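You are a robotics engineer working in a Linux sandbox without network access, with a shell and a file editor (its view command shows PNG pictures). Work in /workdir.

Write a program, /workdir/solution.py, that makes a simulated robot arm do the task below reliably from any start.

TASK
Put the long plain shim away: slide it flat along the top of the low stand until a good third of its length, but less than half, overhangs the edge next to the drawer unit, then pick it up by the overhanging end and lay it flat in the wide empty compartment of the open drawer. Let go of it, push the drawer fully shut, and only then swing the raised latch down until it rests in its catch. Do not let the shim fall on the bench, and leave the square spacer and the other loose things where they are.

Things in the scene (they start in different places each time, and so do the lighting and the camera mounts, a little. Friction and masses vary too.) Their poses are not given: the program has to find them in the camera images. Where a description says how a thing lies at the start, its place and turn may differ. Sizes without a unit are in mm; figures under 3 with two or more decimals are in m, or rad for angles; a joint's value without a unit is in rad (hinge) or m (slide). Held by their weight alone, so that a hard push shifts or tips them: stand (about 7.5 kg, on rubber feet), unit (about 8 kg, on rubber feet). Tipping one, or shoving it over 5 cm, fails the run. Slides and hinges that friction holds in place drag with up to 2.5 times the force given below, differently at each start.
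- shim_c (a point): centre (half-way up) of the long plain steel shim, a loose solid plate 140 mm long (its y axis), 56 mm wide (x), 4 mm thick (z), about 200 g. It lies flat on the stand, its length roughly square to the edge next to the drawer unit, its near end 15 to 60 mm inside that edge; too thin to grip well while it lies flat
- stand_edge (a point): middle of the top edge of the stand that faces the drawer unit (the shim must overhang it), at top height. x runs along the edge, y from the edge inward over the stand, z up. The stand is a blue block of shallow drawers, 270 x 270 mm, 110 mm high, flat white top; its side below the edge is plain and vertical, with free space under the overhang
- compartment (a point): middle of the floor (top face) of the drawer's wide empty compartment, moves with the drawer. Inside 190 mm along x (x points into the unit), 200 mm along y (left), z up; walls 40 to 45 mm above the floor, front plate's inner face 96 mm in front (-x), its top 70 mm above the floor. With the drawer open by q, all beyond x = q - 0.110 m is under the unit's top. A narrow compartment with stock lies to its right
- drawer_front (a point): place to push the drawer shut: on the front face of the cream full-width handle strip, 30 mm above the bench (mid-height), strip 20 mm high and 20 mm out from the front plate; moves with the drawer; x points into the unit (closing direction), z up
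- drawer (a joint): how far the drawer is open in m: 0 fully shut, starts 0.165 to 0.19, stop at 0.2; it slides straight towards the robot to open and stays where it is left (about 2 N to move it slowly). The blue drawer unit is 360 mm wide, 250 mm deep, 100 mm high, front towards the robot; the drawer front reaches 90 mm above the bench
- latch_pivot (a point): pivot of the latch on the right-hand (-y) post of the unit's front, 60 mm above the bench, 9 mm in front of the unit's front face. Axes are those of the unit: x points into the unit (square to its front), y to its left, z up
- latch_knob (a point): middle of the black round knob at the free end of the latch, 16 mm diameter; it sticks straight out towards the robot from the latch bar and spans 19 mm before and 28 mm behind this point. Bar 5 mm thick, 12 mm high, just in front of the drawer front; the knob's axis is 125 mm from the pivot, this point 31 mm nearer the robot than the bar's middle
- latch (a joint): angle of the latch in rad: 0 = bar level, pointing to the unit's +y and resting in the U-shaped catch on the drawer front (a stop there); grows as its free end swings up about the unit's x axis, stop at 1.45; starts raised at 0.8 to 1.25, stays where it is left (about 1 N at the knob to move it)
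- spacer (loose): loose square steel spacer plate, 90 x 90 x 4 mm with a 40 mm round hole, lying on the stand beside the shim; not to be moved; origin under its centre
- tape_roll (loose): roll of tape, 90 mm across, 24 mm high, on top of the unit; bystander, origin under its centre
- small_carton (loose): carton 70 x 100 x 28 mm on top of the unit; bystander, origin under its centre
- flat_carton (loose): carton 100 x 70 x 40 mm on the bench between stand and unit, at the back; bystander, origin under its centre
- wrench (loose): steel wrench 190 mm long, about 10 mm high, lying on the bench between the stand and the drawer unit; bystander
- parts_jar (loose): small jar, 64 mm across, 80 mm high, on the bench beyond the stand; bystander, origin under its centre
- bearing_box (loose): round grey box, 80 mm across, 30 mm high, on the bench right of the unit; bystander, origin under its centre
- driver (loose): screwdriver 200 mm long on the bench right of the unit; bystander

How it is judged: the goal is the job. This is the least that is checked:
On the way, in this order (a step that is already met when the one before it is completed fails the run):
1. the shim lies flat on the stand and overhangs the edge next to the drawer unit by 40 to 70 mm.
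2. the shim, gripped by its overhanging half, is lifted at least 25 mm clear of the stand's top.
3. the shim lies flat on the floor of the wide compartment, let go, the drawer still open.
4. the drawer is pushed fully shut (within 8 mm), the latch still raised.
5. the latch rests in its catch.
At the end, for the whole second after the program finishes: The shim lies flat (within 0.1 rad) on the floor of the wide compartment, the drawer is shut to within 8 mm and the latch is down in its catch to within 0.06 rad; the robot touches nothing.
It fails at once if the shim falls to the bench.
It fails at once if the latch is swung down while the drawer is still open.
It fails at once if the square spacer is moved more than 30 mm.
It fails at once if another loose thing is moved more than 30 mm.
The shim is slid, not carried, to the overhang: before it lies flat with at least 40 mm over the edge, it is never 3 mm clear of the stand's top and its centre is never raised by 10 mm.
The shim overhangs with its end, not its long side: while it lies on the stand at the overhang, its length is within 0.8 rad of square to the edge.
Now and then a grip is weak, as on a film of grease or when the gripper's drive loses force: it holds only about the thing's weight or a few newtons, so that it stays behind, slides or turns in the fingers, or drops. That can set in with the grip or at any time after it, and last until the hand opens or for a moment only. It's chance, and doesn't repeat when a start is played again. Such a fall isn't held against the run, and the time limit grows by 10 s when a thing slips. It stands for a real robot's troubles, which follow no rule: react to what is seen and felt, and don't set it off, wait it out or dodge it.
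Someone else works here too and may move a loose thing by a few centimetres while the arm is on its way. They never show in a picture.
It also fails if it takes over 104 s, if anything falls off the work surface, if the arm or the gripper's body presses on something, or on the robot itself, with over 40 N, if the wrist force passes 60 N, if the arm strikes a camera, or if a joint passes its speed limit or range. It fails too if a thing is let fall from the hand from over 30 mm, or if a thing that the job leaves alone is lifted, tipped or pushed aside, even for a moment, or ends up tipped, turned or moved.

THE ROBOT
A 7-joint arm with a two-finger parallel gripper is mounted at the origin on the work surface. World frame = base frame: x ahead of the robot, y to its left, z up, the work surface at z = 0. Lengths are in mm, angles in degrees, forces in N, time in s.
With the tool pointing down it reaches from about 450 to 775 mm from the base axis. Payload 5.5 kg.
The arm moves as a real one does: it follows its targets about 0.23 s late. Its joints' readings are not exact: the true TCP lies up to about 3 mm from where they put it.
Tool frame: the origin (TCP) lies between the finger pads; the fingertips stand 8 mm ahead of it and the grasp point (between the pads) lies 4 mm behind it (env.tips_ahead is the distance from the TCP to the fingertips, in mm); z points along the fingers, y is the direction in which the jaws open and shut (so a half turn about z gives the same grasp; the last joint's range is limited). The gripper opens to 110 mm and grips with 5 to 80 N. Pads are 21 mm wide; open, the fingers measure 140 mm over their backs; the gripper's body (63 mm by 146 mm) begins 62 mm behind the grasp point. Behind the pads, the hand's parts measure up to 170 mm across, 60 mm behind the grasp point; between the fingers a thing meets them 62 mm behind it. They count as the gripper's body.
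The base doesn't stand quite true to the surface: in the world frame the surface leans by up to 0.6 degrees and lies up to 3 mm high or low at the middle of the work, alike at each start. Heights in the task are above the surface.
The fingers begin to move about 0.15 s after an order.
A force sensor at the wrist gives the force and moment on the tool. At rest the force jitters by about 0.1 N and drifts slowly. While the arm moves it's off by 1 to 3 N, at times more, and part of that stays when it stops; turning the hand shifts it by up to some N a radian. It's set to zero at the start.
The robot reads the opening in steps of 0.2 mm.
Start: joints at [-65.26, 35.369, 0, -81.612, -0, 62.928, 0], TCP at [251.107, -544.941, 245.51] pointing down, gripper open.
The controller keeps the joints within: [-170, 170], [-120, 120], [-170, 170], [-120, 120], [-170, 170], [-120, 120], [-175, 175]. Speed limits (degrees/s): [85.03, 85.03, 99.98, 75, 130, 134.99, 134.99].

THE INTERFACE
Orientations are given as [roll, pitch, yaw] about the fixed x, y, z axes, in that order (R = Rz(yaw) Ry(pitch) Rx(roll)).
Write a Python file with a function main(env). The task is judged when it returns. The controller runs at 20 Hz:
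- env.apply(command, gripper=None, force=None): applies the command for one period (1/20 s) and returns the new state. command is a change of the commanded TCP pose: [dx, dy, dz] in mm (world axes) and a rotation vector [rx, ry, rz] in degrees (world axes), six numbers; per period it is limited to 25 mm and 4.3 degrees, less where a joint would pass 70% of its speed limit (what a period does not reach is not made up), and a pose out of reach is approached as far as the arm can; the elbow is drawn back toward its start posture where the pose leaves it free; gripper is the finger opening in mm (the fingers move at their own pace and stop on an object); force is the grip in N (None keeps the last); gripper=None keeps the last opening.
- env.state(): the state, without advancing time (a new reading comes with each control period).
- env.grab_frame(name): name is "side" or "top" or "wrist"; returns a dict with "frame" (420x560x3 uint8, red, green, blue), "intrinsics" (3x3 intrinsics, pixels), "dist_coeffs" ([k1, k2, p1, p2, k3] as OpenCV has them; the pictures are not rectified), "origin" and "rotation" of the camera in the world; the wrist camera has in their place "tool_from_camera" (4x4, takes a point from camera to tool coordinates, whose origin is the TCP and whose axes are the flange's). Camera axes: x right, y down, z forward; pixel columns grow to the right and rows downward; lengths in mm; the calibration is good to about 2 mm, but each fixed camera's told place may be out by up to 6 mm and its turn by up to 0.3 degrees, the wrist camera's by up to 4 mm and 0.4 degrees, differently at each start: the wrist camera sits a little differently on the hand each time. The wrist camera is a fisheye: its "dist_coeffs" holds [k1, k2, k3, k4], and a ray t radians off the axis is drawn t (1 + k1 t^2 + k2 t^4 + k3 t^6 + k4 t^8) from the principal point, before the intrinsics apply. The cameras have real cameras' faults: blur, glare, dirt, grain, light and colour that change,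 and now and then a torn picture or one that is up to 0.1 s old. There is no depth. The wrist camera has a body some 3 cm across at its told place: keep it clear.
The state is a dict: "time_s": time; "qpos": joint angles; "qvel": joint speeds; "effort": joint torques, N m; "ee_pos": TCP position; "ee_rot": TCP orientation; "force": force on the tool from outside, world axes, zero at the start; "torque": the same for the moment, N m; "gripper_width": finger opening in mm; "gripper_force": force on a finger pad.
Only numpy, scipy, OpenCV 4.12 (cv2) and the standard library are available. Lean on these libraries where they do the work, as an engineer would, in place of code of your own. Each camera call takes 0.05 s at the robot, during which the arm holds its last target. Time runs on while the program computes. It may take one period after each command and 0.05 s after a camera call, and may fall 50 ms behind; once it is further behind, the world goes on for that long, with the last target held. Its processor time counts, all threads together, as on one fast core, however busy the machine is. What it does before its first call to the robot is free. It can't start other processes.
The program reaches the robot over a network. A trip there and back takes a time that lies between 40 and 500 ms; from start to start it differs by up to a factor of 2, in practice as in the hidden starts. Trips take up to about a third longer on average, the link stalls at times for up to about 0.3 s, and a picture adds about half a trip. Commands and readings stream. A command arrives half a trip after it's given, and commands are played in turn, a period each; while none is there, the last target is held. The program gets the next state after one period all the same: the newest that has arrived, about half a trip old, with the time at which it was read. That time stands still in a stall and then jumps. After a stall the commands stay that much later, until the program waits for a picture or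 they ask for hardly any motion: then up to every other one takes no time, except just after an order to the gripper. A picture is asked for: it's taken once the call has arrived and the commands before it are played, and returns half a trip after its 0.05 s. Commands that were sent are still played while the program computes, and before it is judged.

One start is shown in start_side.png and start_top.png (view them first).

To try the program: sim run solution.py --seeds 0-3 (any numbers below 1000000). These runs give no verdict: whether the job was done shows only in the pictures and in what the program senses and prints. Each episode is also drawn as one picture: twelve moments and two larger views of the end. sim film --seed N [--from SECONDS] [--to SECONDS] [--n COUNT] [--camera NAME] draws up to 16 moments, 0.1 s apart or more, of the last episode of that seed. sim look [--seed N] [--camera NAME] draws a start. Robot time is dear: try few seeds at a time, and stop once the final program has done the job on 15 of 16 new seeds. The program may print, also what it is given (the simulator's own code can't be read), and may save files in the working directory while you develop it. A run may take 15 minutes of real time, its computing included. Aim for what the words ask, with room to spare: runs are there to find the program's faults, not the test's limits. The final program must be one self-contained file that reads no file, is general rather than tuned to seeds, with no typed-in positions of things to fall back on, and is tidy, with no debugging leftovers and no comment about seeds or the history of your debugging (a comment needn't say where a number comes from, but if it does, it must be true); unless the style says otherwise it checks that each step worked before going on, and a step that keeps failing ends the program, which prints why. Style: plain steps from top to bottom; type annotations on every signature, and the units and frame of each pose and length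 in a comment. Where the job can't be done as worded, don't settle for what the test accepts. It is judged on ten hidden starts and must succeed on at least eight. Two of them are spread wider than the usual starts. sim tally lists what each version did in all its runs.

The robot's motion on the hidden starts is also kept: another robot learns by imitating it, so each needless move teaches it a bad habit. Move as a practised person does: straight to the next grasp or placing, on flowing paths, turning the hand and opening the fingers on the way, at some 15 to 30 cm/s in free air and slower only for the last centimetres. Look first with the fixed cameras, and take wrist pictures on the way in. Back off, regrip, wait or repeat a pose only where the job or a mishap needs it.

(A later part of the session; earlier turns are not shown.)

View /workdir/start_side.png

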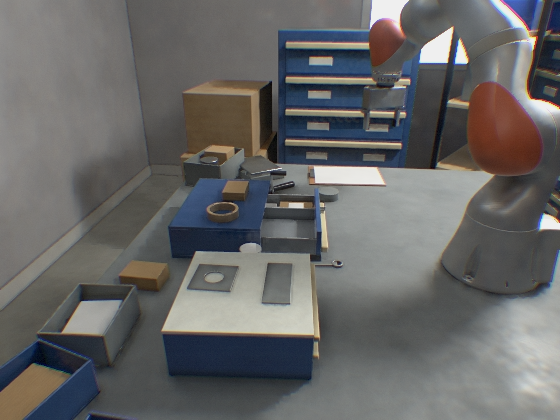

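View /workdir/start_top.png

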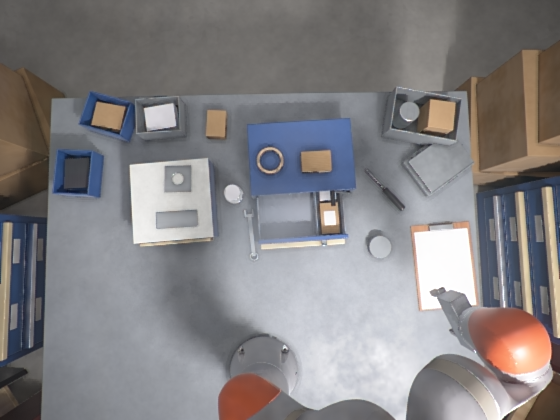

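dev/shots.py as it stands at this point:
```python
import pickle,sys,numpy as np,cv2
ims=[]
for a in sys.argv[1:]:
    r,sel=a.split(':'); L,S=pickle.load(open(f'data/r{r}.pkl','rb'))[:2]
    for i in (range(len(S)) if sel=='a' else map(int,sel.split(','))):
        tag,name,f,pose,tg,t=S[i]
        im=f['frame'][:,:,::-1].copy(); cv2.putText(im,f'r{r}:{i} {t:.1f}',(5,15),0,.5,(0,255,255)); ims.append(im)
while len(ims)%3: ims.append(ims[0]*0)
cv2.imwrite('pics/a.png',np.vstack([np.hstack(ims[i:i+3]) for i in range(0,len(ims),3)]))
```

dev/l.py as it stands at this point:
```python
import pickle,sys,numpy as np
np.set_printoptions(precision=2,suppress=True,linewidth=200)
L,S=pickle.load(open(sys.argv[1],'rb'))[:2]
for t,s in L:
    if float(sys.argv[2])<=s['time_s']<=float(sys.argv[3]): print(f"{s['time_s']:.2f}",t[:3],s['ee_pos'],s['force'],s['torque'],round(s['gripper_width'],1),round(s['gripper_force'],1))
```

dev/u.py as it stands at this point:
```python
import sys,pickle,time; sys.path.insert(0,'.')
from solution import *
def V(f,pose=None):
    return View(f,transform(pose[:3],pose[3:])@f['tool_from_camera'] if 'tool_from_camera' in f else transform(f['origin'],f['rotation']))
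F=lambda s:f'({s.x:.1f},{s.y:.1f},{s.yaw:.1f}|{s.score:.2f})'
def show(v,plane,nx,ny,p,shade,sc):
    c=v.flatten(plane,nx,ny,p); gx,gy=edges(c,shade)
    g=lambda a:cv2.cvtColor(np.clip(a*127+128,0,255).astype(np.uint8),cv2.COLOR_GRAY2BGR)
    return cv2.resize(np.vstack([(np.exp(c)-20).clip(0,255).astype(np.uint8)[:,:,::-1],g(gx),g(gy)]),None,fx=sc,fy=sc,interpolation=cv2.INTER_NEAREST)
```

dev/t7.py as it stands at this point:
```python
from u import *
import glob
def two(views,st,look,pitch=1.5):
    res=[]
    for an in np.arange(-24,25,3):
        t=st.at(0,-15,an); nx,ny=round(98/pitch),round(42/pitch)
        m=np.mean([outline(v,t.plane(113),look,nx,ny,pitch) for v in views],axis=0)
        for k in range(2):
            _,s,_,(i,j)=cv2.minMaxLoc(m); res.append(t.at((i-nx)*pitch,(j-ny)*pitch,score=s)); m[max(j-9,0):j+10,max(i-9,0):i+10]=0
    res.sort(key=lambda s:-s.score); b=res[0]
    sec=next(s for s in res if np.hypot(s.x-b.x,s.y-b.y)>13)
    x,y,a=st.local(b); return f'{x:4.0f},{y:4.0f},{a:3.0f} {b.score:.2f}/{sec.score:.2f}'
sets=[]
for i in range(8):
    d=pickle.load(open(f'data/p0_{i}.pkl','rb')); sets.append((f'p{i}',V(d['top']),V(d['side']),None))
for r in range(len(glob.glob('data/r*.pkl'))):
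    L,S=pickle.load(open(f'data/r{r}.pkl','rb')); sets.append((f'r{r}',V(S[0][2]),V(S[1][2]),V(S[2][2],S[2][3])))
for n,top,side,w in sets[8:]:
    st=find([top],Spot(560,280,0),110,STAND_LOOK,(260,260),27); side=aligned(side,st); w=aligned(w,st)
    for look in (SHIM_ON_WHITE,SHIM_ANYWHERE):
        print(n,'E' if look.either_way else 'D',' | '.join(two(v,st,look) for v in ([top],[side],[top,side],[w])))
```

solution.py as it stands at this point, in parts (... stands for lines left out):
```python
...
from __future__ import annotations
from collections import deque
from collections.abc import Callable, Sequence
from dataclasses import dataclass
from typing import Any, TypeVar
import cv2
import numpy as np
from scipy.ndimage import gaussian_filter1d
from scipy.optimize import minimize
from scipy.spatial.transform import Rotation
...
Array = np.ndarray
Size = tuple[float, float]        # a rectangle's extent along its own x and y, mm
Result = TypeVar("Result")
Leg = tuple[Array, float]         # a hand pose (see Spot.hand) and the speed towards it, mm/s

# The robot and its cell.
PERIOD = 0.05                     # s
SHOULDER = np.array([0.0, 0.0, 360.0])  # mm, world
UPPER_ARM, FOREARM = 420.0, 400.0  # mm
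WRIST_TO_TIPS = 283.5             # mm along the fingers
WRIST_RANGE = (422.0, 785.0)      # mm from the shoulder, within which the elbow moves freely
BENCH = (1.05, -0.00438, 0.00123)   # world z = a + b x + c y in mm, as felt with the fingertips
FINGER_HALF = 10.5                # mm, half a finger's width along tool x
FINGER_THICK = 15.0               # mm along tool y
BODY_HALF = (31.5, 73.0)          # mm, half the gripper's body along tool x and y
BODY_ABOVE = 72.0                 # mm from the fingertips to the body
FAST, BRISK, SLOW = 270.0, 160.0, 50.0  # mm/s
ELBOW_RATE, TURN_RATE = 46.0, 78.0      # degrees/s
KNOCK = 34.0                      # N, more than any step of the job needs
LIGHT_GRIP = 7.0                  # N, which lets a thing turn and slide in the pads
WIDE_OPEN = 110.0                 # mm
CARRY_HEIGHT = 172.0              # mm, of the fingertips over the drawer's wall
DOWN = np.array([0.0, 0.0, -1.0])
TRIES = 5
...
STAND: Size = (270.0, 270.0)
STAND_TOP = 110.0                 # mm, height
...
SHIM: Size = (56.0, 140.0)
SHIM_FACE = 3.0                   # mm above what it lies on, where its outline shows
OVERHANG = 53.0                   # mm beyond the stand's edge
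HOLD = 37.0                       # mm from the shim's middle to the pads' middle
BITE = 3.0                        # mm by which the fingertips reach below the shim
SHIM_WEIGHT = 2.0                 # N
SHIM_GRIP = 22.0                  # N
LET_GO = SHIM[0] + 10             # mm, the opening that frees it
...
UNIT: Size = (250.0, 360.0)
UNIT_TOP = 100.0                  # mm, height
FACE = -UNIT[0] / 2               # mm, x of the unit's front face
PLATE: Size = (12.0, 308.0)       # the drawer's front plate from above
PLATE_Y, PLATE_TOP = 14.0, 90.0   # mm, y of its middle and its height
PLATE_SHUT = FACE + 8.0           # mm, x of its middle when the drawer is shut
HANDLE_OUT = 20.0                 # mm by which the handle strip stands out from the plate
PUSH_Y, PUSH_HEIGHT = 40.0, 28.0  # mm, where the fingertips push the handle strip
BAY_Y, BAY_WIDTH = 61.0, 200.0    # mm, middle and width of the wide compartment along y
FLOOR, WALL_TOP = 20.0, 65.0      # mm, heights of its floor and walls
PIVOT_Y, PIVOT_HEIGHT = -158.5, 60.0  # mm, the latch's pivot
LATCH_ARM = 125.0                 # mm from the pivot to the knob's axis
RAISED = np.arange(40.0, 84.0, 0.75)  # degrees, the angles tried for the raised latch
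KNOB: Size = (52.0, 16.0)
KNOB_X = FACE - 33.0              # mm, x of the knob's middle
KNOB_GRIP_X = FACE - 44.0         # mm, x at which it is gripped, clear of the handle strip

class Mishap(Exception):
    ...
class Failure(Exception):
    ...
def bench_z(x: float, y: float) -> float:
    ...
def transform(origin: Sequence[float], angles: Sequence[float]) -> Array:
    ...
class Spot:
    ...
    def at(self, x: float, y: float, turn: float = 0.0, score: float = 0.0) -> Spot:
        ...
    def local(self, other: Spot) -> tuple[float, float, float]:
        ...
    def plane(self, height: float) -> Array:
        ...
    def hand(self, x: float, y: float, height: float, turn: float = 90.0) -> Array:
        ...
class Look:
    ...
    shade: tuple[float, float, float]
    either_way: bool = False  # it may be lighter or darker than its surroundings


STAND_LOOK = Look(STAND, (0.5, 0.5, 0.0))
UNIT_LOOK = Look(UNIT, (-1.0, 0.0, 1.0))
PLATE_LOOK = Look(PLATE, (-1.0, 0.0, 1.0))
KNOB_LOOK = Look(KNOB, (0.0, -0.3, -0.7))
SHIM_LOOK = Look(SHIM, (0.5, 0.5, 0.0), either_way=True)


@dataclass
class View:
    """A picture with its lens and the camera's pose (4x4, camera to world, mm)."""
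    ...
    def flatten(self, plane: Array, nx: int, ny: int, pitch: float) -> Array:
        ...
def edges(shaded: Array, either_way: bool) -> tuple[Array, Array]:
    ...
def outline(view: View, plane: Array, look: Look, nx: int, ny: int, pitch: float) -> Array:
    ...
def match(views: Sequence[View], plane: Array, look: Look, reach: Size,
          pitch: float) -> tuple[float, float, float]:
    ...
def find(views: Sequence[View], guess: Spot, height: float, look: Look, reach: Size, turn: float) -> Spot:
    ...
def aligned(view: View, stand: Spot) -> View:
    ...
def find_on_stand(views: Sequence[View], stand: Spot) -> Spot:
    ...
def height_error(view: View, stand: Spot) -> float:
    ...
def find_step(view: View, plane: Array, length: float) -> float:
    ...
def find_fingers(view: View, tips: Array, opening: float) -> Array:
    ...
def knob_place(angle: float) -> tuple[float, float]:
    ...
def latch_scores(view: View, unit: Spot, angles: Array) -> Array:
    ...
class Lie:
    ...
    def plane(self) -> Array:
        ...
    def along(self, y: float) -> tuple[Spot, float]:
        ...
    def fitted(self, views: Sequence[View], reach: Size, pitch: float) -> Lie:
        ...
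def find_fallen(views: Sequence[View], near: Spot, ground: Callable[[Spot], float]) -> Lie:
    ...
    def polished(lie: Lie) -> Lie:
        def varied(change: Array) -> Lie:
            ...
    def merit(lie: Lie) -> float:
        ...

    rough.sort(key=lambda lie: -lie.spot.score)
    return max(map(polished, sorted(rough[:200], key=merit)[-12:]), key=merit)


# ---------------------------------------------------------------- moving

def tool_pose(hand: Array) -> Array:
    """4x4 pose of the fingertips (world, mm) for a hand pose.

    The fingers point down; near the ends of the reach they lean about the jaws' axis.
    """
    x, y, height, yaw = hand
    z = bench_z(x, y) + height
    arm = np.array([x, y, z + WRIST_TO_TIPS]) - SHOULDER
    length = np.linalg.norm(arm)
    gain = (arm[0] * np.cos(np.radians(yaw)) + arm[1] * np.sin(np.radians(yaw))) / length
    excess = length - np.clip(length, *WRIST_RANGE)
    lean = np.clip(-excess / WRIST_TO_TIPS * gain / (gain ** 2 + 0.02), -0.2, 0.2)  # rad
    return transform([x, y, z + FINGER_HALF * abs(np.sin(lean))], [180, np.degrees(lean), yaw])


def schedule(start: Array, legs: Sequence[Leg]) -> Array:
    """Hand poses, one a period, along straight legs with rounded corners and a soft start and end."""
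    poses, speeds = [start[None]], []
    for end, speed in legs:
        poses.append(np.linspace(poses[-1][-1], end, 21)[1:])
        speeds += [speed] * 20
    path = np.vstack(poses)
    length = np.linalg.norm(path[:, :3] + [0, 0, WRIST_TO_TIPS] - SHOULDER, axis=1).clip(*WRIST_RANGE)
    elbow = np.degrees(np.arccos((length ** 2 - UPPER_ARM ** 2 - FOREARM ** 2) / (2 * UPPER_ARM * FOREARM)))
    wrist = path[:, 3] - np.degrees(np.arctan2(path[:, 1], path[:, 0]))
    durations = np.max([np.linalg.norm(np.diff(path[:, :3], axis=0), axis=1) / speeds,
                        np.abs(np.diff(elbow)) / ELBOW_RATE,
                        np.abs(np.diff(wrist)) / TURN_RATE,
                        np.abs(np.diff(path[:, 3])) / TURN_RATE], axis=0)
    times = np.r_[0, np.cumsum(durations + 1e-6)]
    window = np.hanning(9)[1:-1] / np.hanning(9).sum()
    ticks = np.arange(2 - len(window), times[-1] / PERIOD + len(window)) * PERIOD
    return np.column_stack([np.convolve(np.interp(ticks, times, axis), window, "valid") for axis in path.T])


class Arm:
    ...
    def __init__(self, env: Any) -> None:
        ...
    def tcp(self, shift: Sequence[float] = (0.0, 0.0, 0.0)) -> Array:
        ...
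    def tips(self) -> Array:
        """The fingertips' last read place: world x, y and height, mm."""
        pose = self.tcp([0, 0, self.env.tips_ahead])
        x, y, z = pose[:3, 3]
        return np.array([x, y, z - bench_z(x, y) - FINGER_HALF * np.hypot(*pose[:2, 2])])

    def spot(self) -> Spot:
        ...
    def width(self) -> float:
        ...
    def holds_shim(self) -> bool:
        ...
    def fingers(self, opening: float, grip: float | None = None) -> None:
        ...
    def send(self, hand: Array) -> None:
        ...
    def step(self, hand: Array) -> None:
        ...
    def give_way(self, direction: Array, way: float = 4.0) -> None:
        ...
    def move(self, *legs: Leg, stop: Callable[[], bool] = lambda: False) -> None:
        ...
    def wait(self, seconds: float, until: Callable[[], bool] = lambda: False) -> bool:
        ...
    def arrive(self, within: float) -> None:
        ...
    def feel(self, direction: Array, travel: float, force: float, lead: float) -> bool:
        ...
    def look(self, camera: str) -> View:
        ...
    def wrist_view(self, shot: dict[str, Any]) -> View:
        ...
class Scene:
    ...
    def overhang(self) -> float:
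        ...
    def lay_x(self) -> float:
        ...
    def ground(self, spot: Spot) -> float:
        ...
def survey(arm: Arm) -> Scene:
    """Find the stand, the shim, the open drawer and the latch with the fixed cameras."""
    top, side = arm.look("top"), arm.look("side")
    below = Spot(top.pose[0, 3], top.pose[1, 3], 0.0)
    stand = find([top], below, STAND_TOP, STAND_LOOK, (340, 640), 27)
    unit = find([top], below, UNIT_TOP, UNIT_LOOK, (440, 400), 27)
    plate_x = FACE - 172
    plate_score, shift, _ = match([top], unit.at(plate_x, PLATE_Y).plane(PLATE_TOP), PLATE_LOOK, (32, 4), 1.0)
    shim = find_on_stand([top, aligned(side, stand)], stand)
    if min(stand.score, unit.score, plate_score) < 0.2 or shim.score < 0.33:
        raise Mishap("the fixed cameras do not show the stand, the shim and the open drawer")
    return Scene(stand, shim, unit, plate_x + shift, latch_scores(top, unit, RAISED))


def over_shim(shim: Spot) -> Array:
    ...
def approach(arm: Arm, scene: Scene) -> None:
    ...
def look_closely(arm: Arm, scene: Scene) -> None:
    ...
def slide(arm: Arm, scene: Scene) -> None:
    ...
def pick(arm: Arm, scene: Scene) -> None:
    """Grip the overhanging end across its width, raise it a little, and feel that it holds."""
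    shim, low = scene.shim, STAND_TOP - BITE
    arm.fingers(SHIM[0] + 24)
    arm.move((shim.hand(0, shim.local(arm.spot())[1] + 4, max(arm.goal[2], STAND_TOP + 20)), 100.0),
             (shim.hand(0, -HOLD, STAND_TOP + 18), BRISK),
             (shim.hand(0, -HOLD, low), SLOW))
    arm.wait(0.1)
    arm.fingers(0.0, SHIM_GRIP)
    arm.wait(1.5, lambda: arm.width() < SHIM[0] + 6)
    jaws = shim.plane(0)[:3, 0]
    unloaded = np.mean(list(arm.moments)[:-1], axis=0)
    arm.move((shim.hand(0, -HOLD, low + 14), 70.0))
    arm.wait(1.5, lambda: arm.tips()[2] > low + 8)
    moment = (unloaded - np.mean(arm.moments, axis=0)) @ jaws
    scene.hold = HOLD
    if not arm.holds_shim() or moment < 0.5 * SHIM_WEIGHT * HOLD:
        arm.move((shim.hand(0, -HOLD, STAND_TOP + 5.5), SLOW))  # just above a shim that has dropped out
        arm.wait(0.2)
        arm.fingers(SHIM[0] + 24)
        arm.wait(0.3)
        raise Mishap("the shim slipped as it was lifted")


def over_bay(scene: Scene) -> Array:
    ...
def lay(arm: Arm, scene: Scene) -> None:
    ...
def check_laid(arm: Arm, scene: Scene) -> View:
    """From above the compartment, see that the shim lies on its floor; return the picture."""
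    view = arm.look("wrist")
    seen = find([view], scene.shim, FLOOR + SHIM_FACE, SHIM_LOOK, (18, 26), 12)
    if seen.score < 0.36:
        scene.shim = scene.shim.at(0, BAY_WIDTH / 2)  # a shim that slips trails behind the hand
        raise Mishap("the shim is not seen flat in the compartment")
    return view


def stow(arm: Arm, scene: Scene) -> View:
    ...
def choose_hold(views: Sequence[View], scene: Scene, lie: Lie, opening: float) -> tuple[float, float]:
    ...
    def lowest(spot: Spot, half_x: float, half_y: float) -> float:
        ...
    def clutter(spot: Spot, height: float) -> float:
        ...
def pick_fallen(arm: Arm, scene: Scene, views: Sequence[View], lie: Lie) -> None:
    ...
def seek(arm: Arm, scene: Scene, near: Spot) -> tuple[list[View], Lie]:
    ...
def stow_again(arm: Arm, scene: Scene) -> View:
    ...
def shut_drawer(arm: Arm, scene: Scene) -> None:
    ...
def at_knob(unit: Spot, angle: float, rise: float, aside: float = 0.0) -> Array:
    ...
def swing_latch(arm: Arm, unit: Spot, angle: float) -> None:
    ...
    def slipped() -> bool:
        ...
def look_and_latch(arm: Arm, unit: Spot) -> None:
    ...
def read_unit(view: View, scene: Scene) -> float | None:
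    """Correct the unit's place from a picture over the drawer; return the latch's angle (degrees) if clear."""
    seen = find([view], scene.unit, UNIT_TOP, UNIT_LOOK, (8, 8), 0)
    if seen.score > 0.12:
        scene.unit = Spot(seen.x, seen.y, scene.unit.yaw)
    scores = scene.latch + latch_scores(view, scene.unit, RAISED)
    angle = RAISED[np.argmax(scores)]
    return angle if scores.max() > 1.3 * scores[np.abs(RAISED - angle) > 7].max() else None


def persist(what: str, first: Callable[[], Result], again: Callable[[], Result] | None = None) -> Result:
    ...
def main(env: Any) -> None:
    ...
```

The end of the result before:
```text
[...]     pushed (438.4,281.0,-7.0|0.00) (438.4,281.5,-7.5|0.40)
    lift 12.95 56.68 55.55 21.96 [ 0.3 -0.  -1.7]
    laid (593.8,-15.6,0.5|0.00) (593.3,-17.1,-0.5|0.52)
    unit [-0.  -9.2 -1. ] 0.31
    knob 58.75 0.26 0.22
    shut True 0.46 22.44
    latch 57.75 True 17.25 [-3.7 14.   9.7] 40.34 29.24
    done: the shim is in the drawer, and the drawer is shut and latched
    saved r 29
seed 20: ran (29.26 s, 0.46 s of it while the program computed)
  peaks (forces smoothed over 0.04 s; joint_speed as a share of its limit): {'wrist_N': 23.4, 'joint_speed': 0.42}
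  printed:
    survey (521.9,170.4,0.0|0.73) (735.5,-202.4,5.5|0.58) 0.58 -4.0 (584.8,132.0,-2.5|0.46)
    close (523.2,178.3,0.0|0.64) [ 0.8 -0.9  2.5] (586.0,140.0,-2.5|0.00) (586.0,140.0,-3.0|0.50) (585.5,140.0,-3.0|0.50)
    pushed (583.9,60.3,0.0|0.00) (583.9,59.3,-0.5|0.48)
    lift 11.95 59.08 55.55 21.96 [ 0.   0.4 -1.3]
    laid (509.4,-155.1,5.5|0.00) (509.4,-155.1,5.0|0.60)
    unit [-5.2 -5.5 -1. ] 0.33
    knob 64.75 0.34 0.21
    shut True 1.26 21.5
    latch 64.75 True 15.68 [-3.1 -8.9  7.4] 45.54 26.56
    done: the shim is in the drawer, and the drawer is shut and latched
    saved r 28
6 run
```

```bash
cd /workdir; python dev/shots.py 24:0,1,2; python dev/l.py data/r24.pkl 10.5 13.6 | awk 'NR%2==0' | cut -d']' -f1,2,3,4,5; cat > dev/t12.py <<'E'
from u import *
for r,i in ((2,4),(3,4),(4,4),(5,4),(6,4),(7,4),(8,4),(9,4),(11,4),(12,4),(21,5),(23,5),(24,4),(25,4),(26,4),(27,4),(28,4),(29,4)):
    L,S=pickle.load(open(f'data/r{r}.pkl','rb')); top=V(S[0][2]); un=find([top],Spot(700,-150,0),100,UNIT_LOOK,(260,260),27); st=find([top],Spot(560,280,0),110,STAND_LOOK,(260,260),27)
    T=lambda i:transform(S[i][3][:3],S[i][3][3:]); W=lambda i,sh:View(S[i][2],T(i)@transform(sh,[0,0,0])@S[i][2]['tool_from_camera'])
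    sh=np.zeros(3); sw=find([W(2,sh)],st,110,STAND_LOOK,(28,28),3); sh[2]=height_error(W(2,sh),sw); sh[:2]-=find_fingers(W(2,sh),T(2)@transform([0,0,8],[0,0,0]),24)
    sw=find([W(2,sh)],sw,110,STAND_LOOK,(8,8),0); uc=Spot(un.x+sw.x-st.x,un.y+sw.y-st.y,un.yaw)
    s=[s for _,s in L if 14<s['gripper_width']<27 and s['ee_pos'][2]<60 and s['force'][2]>6 and s['gripper_force']<8][2]
    ky=uc.local(Spot(*s['ee_pos'][:2],0))[1]+np.sign(s['force'][1])*max(s['gripper_width']-15.7,0)/2+s['force'][1]/40
    v=W(i,sh); uw=find([v],uc,100,UNIT_LOOK,(8,8),0)
    best=max((match([v],uc.at(FACE-108,-87).plane(h),Look((104,61),(1,0,-1)),(25,10),.5)+(h,) for h in (52,55,58,61,64)))
    print(r,'pivot',round(ky-125,1),'wrist',round(ky-125-uc.local(uw)[1],1),'carton',round(ky-125-best[2],1),np.round(best,2))
E
python dev/t12.py
```

View /workdir/pics/a.png

```text
10.55 [394.93 111.16 115.36] [395.05 111.95 121.68] [ 0.41  0.26 -0.31] [ 0.12 -0.01 -0.  ] 80.0 0.0
10.65 [394.93 111.16 115.36] [394.98 111.48 118.64] [-0.15  0.29 -0.2 ] [ 0.13 -0.01 -0.  ] 80.0 0.0
10.74 [394.93 111.16 115.36] [394.94 111.3  117.  ] [ 0.18  0.32 -0.17] [ 0.13 -0.01 -0.  ] 80.0 0.0
10.82 [394.93 111.16 115.36] [394.93 111.23 116.2 ] [ 0.4   0.21 -0.15] [ 0.14 -0.01  0.  ] 80.0 0.0
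10.94 [394.93 111.16 115.36] [394.97 111.17 115.71] [0.32 0.26 0.04] [ 0.14  0.   -0.  ] 65.9 0.0
11.04 [394.93 111.16 115.49] [394.97 111.17 115.55] [-0.3   0.16  3.42] [ 0.1   0.11 -0.  ] 55.6 22.0
11.13 [394.93 111.15 117.36] [394.92 111.17 115.47] [-0.66  0.15  4.55] [0.08 0.17 0.  ] 55.6 22.0
11.24 [394.93 111.12 122.32] [394.96 111.14 115.46] [-0.7   0.02  5.09] [ 0.07  0.19 -0.  ] 55.6 22.0
11.34 [394.93 111.09 127.27] [394.93 111.13 115.56] [-0.41 -0.06  2.85] [0.07 0.12 0.  ] 55.6 22.0
11.43 [394.92 111.08 129.14] [394.89 111.16 116.19] [ 0.06  0.24 -1.89] [ 0.13 -0.02 -0.  ] 55.6 22.0
11.53 [394.92 111.08 129.26] [394.87 111.1  118.8 ] [ 0.24  0.17 -2.14] [ 0.11 -0.01 -0.  ] 55.6 22.0
11.65 [394.92 111.08 129.26] [394.91 111.1  123.13] [ 0.03  0.04 -1.09] [ 0.09 -0.01  0.  ] 55.6 22.0
11.74 [394.92 111.08 129.56] [394.91 111.08 125.89] [ 0.34  0.64 -1.66] [ 0.09 -0.01  0.01] 55.6 22.0
11.84 [394.92 111.05 133.81] [394.92 111.07 127.67] [-0.19  0.06 -1.75] [ 0.09 -0.01  0.01] 55.6 22.0
11.93 [396.8  109.84 144.01] [394.94 111.05 128.45] [ 0.08  0.35 -1.96] [ 0.09 -0.01 -0.  ] 55.6 22.0
12.05 [406.32 104.25 152.74] [394.88 111.08 129.32] [ 0.36  0.09 -2.11] [ 0.09 -0.02  0.  ] 55.6 22.0
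12.12 [423.56  94.93 157.15] [394.84 111.   130.64] [ 0.1   0.51 -3.02] [ 0.1 -0.  -0. ] 55.6 22.0
12.24 [442.71  84.58 160.27] [395.93 110.44 137.06] [-0.85  0.56 -2.42] [ 0.13  0.06 -0.  ] 55.6 22.0
12.34 [461.85  74.23 163.4 ] [400.81 107.65 144.16] [-1.92  0.48 -2.15] [0.05 0.12 0.  ] 55.6 22.0
12.43 [481.    63.88 166.53] [409.28 103.12 149.51] [-2.22  1.44 -1.04] [ 0.01  0.1  -0.01] 55.6 22.0
12.52 [500.14  53.53 169.66] [422.3   96.26 154.19] [-1.21 -0.07 -2.05] [-0.02  0.06  0.  ] 55.6 22.0
12.65 [519.28  43.19 172.78] [445.11  84.24 159.6 ] [-0.85  0.19 -1.54] [-0.04  0.02  0.  ] 55.6 22.0
12.74 [537.7   32.63 175.32] [461.94  75.23 162.84] [-0.71 -0.16 -2.63] [-0.05  0.02  0.  ] 55.6 22.0
12.83 [550.64  20.49 173.44] [479.16  65.98 165.86] [ 1.29 -1.05 -2.63] [-0.05  0.01 -0.01] 55.6 22.0
12.94 [555.08   5.9  164.67] [499.8   54.91 169.37] [-0.85  0.51 -1.41] [-0.05  0.   -0.  ] 55.6 22.0
13.03 [555.48  -9.85 152.64] [516.88  45.28 171.94] [ 0.07 -0.07 -1.49] [-0.04 -0.04 -0.01] 55.6 22.0
13.14 [555.61 -25.3  140.61] [534.37  33.05 172.79] [ 0.98  0.22 -0.31] [-0.02 -0.1  -0.  ] 55.6 22.0
13.23 [555.74 -39.31 129.37] [544.45  21.26 169.7 ] [ 2.53  0.44 -0.55] [-0.02 -0.1   0.  ] 55.6 22.0
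13.33 [555.85 -51.91 118.89] [550.65   7.01 162.4 ] [ 1.7   0.82 -0.66] [-0.04 -0.05 -0.  ] 55.6 22.0
13.36 [555.95 -64.17 108.59] [551.64   3.29 160.1 ] [ 0.96  0.59 -1.23] [-0.05 -0.04 -0.01] 55.6 22.0
13.54 [556.06 -76.43  98.3 ] [555.15 -23.88 140.95] [ 0.73 -1.01 -2.04] [-0.12 -0.02 -0.  ] 55.6 22.0
2 pivot -165.2 wrist -158.5 carton -160.7 [ 0.3 -3.  -4.5 61. ]
3 pivot -163.6 wrist -158.1 carton -159.6 [ 0.33 11.   -4.   61.  ]
4 pivot -167.1 wrist -161.6 carton -160.1 [ 0.53 18.5  -7.   58.  ]
5 pivot -161.1 wrist -157.1 carton -160.1 [ 0.62 10.5  -1.   58.  ]
6 pivot -162.4 wrist -159.6 carton -161.9 [ 0.55  0.   -0.5  61.  ]
7 pivot -162.9 wrist -157.4 carton -159.4 [ 0.5  5.  -3.5 58. ]
8 pivot -165.0 wrist -161.0 carton -159.5 [ 0.39 13.   -5.5  58.  ]
9 pivot -164.6 wrist -159.0 carton -160.6 [ 0.38  9.   -4.   61.  ]
11 pivot -160.1 wrist -157.4 carton -158.1 [ 0.42  3.5  -2.   61.  ]
12 pivot -163.8 wrist -158.4 carton -160.3 [ 0.44  7.   -3.5  61.  ]
21 pivot -158.8 wrist -157.3 carton -158.8 [ 0.37  4.5   0.   61.  ]
23 pivot -162.7 wrist -156.2 carton -160.2 [ 0.39 12.   -2.5  64.  ]
24 pivot -169.2 wrist -162.5 carton -163.7 [ 0.57  5.   -5.5  55.  ]
25 pivot -164.8 wrist -155.5 carton -159.3 [ 0.56 19.   -5.5  61.  ]
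26 pivot -160.6 wrist -156.3 carton -160.6 [ 0.33 11.5   0.   61.  ]
27 pivot -161.5 wrist -154.9 carton -160.5 [ 0.47 12.   -1.   61.  ]
28 pivot -163.6 wrist -159.3 carton -161.1 [ 0.47  0.5  -2.5  61.  ]
29 pivot -165.4 wrist -156.1 carton -159.9 [ 0.46 16.5  -5.5  61.  ]
```

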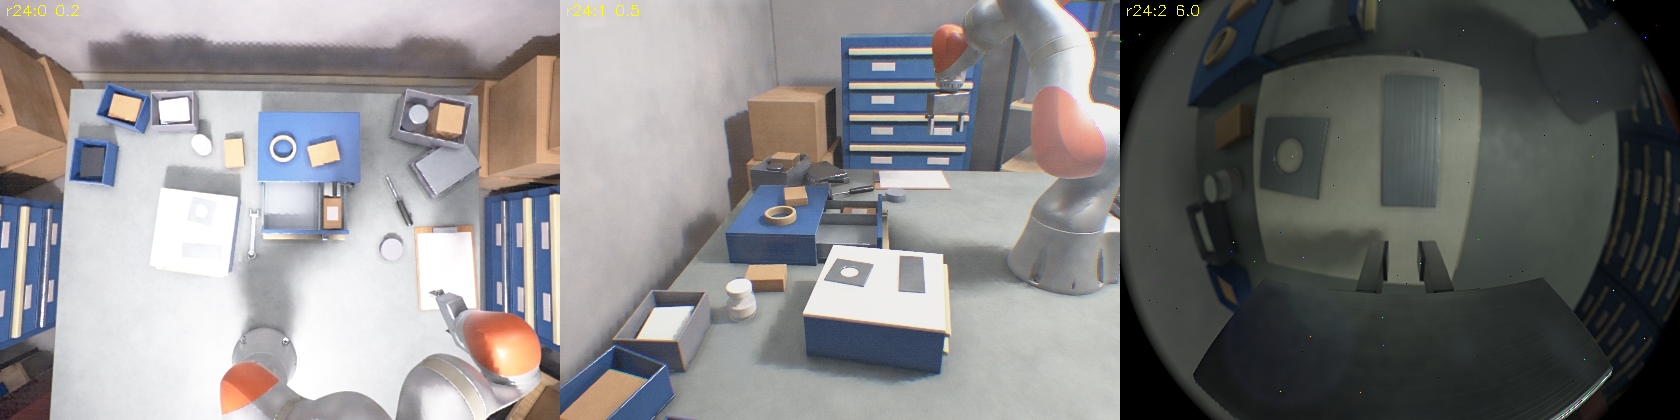

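```bash
cd /workdir; python - <<'E'
s=open('dev/work.py').read()
def rep(a,b):
    global s
    assert s.count(a)==1,(a,s.count(a)); s=s.replace(a,b)
a=s.index('def tool_pose('); b=s.index('def schedule(')
s=s[:a]+'''def tool_pose(hand: Array) -> Array:
    """4x4 pose of the fingertips (world, mm) for a hand pose.

    The fingers point down, and lean only as far as keeps the wrist in range: outwards when too near
    the base, and when too far from it about the jaws' axis, so that both fingertips stay level.
    """
    x, y, height, yaw = hand
    pose = transform([x, y, bench_z(x, y) + height], [180, 0, yaw])
    arm = pose[:3, 3] - WRIST_TO_TIPS * DOWN - SHOULDER
    length = np.linalg.norm(arm)
    excess = length - np.clip(length, *WRIST_RANGE)
    way = pose[:3, 0] if excess > 0 else np.array([x, y, 0]) / np.hypot(x, y)
    gain = way @ arm / length
    lean = np.clip(excess / WRIST_TO_TIPS * gain / (gain ** 2 + 0.02), -0.22, 0.22)  # rad
    pose[:3, :3] = Rotation.from_rotvec(lean * np.cross(DOWN, way)).as_matrix() @ pose[:3, :3]
    pose[2, 3] += FINGER_HALF * abs(pose[2, 0])
    return pose


'''+s[b:]
rep("FINGER_HALF * np.hypot(*pose[:2, 2])","FINGER_HALF * abs(pose[2, 0])")
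rep('''    shim, low = scene.shim, STAND_TOP - BITE
''','''    shim = scene.shim
    axes = tool_pose(shim.hand(0, -HOLD, STAND_TOP))[:3, :3]
    low = STAND_TOP - BITE - np.abs(axes[2, :2]) @ [FINGER_HALF, SHIM[0] / 2]  # deeper if the hand leans
''')
rep('''    jaws = shim.plane(0)[:3, 0]
    unloaded''','''    unloaded''')
rep('''    moment = (unloaded - np.mean(arm.moments, axis=0)) @ jaws
''','''    across, along = shim.plane(0)[:3, :2].T
    moment = (unloaded - np.mean(arm.moments, axis=0)) @ across  # about the sensor,
    moment -= SHIM_WEIGHT * SENSOR_TO_TIPS * axes[:, 2] @ along  # and now about the fingertips
''')
rep("moment < 0.5 * SHIM_WEIGHT","moment < 0.45 * SHIM_WEIGHT")
rep("WRIST_RANGE =","SENSOR_TO_TIPS = 195.0            # mm along the fingers\nWRIST_RANGE =")
rep('''    below = Spot(top.pose[0, 3], top.pose[1, 3], 0.0)
    stand = find([top], below, STAND_TOP, STAND_LOOK, (340, 640), 27)
    unit = find([top], below, UNIT_TOP, UNIT_LOOK, (440, 400), 27)
''','''    below = Spot(top.pose[0, 3], top.pose[1, 3], 0.0)
    unit = find([top], below, UNIT_TOP, UNIT_LOOK, (460, 400), 24)
    beside = Spot(unit.x, unit.y, 0.0).at(-200, 520)  # the stand is somewhere to the unit's left
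    rough = find([top, side], beside, STAND_TOP, STAND_LOOK, (280, 260), 24)
    stand = find([top], rough, STAND_TOP, STAND_LOOK, (20, 20), 3)
''')
rep("if min(stand.score, unit.score, plate_score) < 0.2 or shim.score < 0.33:","if min(unit.score, plate_score) < 0.25 or rough.score < 0.15 or shim.score < 0.3:")
rep('print("survey", stand,','print("survey", rough, stand,')
rep('''    if seen.score > 0.12:
        scene.unit = Spot(seen.x, seen.y, scene.unit.yaw)
''','''    stock = scene.unit.at(scene.plate_x + STOCK_X, STOCK_Y)
    stock_score, _, y = match([view], stock.plane(STOCK_TOP), STOCK_LOOK, (12, 12), 0.75)
    print("stock", stock_score, _, y)  #DBG
    scene.unit = scene.unit.at(scene.unit.local(seen)[0] if seen.score > 0.12 else 0, y if stock_score > 0.25 else 0)
''')
rep("PIVOT_Y, PIVOT_HEIGHT = -158.5, 60.0","STOCK: Size = (104.0, 61.0)       # the carton in the narrow compartment\nSTOCK_X, STOCK_Y, STOCK_TOP = 71.0, -87.0, 60.0  # mm: behind the plate's middle, y and height\nPIVOT_Y, PIVOT_HEIGHT = -160.0, 60.0")
rep("KNOB_LOOK =","STOCK_LOOK = Look(STOCK, (1.0, 0.0, -1.0))\nKNOB_LOOK =")
open('dev/work.py','w').write(s)
E
grep -v '#DBG' dev/work.py > solution.py
cat > dev/t13.py <<'E'
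from u import *
import glob
for h in ([400,100,107,85],[330,200,107,90],[660,460,111,90],[370,-150,28,180]):
    p=tool_pose(np.array(h,float)); print(h,np.round(p[:3,2],3),np.linalg.norm(p[:3,3]-283.5*p[:3,2]-SHOULDER).round(1))
seen=set()
for r in range(len(glob.glob('data/r*.pkl'))):
    L,S=pickle.load(open(f'data/r{r}.pkl','rb')); k=tuple(S[0][2]['origin'].round())
    if k in seen: continue
    seen.add(k); top,side=V(S[0][2]),V(S[1][2]); t=time.process_time()
    unit=find([top],Spot(top.pose[0,3],top.pose[1,3],0),100,UNIT_LOOK,(460,400),24); b=Spot(unit.x,unit.y,0).at(-200,520)
    rough=find([top,side],b,110,STAND_LOOK,(280,260),24); st=find([top],rough,110,STAND_LOOK,(20,20),3); t=time.process_time()-t
    sec=0
    for an in range(-24,25,3):
        tr=b.at(0,0,an); m=np.mean([outline(v,tr.plane(110),STAND_LOOK,70,65,4.) for v in (top,side)],axis=0); x,y,_=tr.local(rough); i,j=round(x/4)+70,round(y/4)+65; m[max(j-8,0):j+9,max(i-8,0):i+9]=0; sec=max(sec,m.max())
    sh=find_on_stand([top,aligned(side,st)],st)
    print(r,F(unit),F(rough),round(sec,2),F(st),np.round(b.local(st)),F(sh),round(t,2))
E
python dev/t13.py
```

```text
[400, 100, 107, 85] [-0.029 -0.007 -1.   ] 421.8
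[330, 200, 107, 90] [-0.103 -0.063 -0.993] 421.1
[660, 460, 111, 90] [ 0.     0.117 -0.993] 786.7
[370, -150, 28, 180] [-0.064  0.026 -0.998] 421.6
0 (767.9,-197.2,2.5|0.66) (559.0,243.5,-7.0|0.33) 0.2 (558.7,243.5,-7.0|0.66) [ -9. -79.  -7.] (621.3,194.2,-12.5|0.42) 0.19
1 (800.3,-119.7,-1.5|0.64) (440.1,379.2,6.5|0.33) 0.24 (438.6,379.0,6.5|0.32) [-162.  -21.    6.] (379.3,329.5,6.5|0.47) 0.17
2 (750.3,-206.7,-2.0|0.52) (456.1,353.2,-1.5|0.37) 0.26 (454.5,351.9,-1.5|0.61) [-96.  39.  -2.] (513.2,335.5,3.5|0.45) 0.14
3 (733.3,-200.2,-5.5|0.65) (500.0,400.4,-3.0|0.24) 0.21 (502.2,400.3,-3.0|0.36) [-31.  80.  -3.] (568.1,378.3,-6.0|0.38) 0.18
4 (763.4,-209.5,-4.0|0.58) (545.3,355.4,-6.0|0.38) 0.26 (545.3,355.4,-6.0|0.71) [-18.  45.  -6.] (485.7,334.5,-6.0|0.48) 0.14
5 (814.0,-131.0,-5.0|0.54) (591.1,246.8,-5.5|0.41) 0.24 (591.1,246.8,-5.5|0.61) [ -23. -142.   -6.] (650.8,215.2,-10.5|0.47) 0.16
6 (759.8,-159.3,4.0|0.64) (495.2,250.7,-3.5|0.44) 0.26 (493.7,250.8,-3.5|0.72) [ -66. -110.   -4.] (431.1,224.2,-6.5|0.51) 0.14
7 (807.6,-135.0,4.5|0.52) (594.7,330.2,5.0|0.22) 0.16 (607.3,314.6,4.0|0.37) [ -0. -70.   4.] (669.3,298.0,-1.5|0.37) 0.14
8 (743.3,-201.3,4.0|0.63) (655.1,349.6,-4.5|0.36) 0.2 (657.2,341.5,-5.0|0.63) [114.  23.  -5.] (589.8,330.8,-7.0|0.49) 0.15
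9 (754.8,-138.1,-1.5|0.64) (524.4,345.6,3.5|0.39) 0.25 (524.4,345.6,3.5|0.73) [-30. -36.   4.] (587.9,310.1,0.5|0.48) 0.14
10 (764.8,-141.0,-4.5|0.62) (438.0,405.7,-4.5|0.48) 0.23 (439.3,406.8,-4.5|0.62) [-125.   28.   -4.] (381.6,388.8,-3.5|0.44) 0.14
11 (786.9,-122.9,-4.0|0.62) (512.8,286.9,-6.5|0.27) 0.23 (513.8,286.7,-6.5|0.33) [ -73. -110.   -6.] (453.5,265.9,-6.0|0.39) 0.14
17 (753.4,-231.9,-6.0|0.52) (508.0,242.2,-3.0|0.35) 0.2 (508.0,242.2,-3.0|0.67) [-45. -46.  -3.] (448.2,227.2,1.0|0.50) 0.16
22 (751.6,-202.1,2.5|0.49) (648.7,277.1,5.0|0.35) 0.27 (648.7,277.1,5.0|0.68) [ 97. -41.   5.] (585.2,243.8,-1.5|0.49) 0.16
24 (783.4,-139.8,0.5|0.60) (474.1,260.2,-6.0|0.21) 0.19 (478.3,253.0,-6.0|0.21) [-105. -127.   -6.] (413.7,220.4,-2.0|0.40) 0.15
25 (746.5,-258.1,4.0|0.51) (579.0,343.0,-2.0|0.39) 0.28 (580.3,344.2,-2.0|0.68) [34. 82. -2.] (507.3,326.4,0.5|0.61) 0.17
26 (710.2,-222.7,1.5|0.67) (609.8,235.7,-2.0|0.34) 0.22 (609.8,235.7,-2.0|0.67) [100. -62.  -2.] (546.7,197.1,-0.5|0.48) 0.16
27 (722.2,-236.7,-1.5|0.46) (475.9,276.1,-6.0|0.56) 0.27 (478.3,274.5,-6.5|0.62) [-44.  -9.  -6.] (410.5,263.2,-2.0|0.49) 0.16
28 (735.5,-202.4,5.5|0.58) (522.2,170.8,0.5|0.40) 0.28 (522.2,170.8,0.0|0.72) [ -13. -147.    0.] (584.0,130.5,-2.0|0.49) 0.17
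29 (812.4,-72.7,0.5|0.66) (526.1,391.8,-6.0|0.36) 0.2 (525.8,391.8,-6.0|0.66) [-87. -56.  -6.] (455.6,384.1,-6.5|0.43) 0.17
```

```bash
cd /workdir; cat > dev/t14.py <<'E'
from u import *
import glob
seen=set()
for r in range(len(glob.glob('data/r*.pkl'))):
    L,S=pickle.load(open(f'data/r{r}.pkl','rb')); k=tuple(S[0][2]['origin'].round())
    if k in seen: continue
    seen.add(k); top,side=V(S[0][2]),V(S[1][2])
    unit=find([top],Spot(top.pose[0,3],top.pose[1,3],0),100,UNIT_LOOK,(460,400),24); b=Spot(unit.x,unit.y,0).at(-200,520)
    st=find([top],find([top,side],b,110,STAND_LOOK,(280,260),24),110,STAND_LOOK,(20,20),3); x,y,_=b.local(st); o=[]
    G=[v.flatten(b.plane(110),90,90,5.)@np.float32((.5,.5,0)) for v in (top,side)]
    for name,f in (('in',lambda g:cv2.blur(g,(52,52))),('cs',lambda g:cv2.blur(g,(52,52))-.5*cv2.blur(g,(72,72))),('cs1',lambda g:cv2.blur(g,(52,52))-cv2.blur(g,(72,72)))):
        m=sum(f(g) for g in G)[34:147,38:143]; _,s,_,(i,j)=cv2.minMaxLoc(m); m[max(j-12,0):j+13,max(i-12,0):i+13]=-9
        o.append(f'{name} {(i-52)*5-x:4.0f} {(j-56)*5-y:4.0f} {s-m.max():.3f}')
    print(r,' | '.join(o))
E
python dev/t14.py
```

```text
0 in  -11    9 0.043 | cs  -11    9 0.072 | cs1   -6    9 0.081
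1 in    2   -4 0.083 | cs    2   -4 0.120 | cs1    7    1 0.156
2 in    1    1 0.098 | cs    6    6 0.117 | cs1    6   11 0.137
3 in   -4    5 0.027 | cs    1    5 0.044 | cs1    1   10 0.046
4 in   -2    5 0.129 | cs   -2   10 0.139 | cs1    3   10 0.144
5 in   -2    7 0.192 | cs    3    7 0.182 | cs1    3    7 0.160
6 in    6    5 0.149 | cs    6    5 0.126 | cs1    1    5 0.100
7 in  -10   15 0.044 | cs  -10   15 0.063 | cs1   -5   15 0.042
8 in   -4    7 0.049 | cs    1    7 0.084 | cs1    1    7 0.123
9 in    5    1 0.184 | cs    5    1 0.181 | cs1    5    1 0.173
10 in    5    2 0.083 | cs    5    2 0.081 | cs1    0    7 0.078
11 in    8    0 0.018 | cs    8    0 0.064 | cs1   13    0 0.103
17 in   -5    1 0.148 | cs   -5    1 0.126 | cs1    0    1 0.104
22 in    8    1 0.190 | cs    8    1 0.214 | cs1    8    1 0.215
24 in   -5    7 0.074 | cs   -5   12 0.100 | cs1    0   12 0.114
25 in    1   -2 0.064 | cs    6    3 0.074 | cs1    6    8 0.077
26 in    5    2 0.071 | cs    5   -3 0.095 | cs1    5   -3 0.091
27 in    4    4 0.181 | cs    4    4 0.163 | cs1    4    4 0.144
28 in    8   -3 0.161 | cs    8    2 0.196 | cs1    8    7 0.229
29 in    2   -4 0.152 | cs    2    1 0.162 | cs1    7    1 0.126
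```

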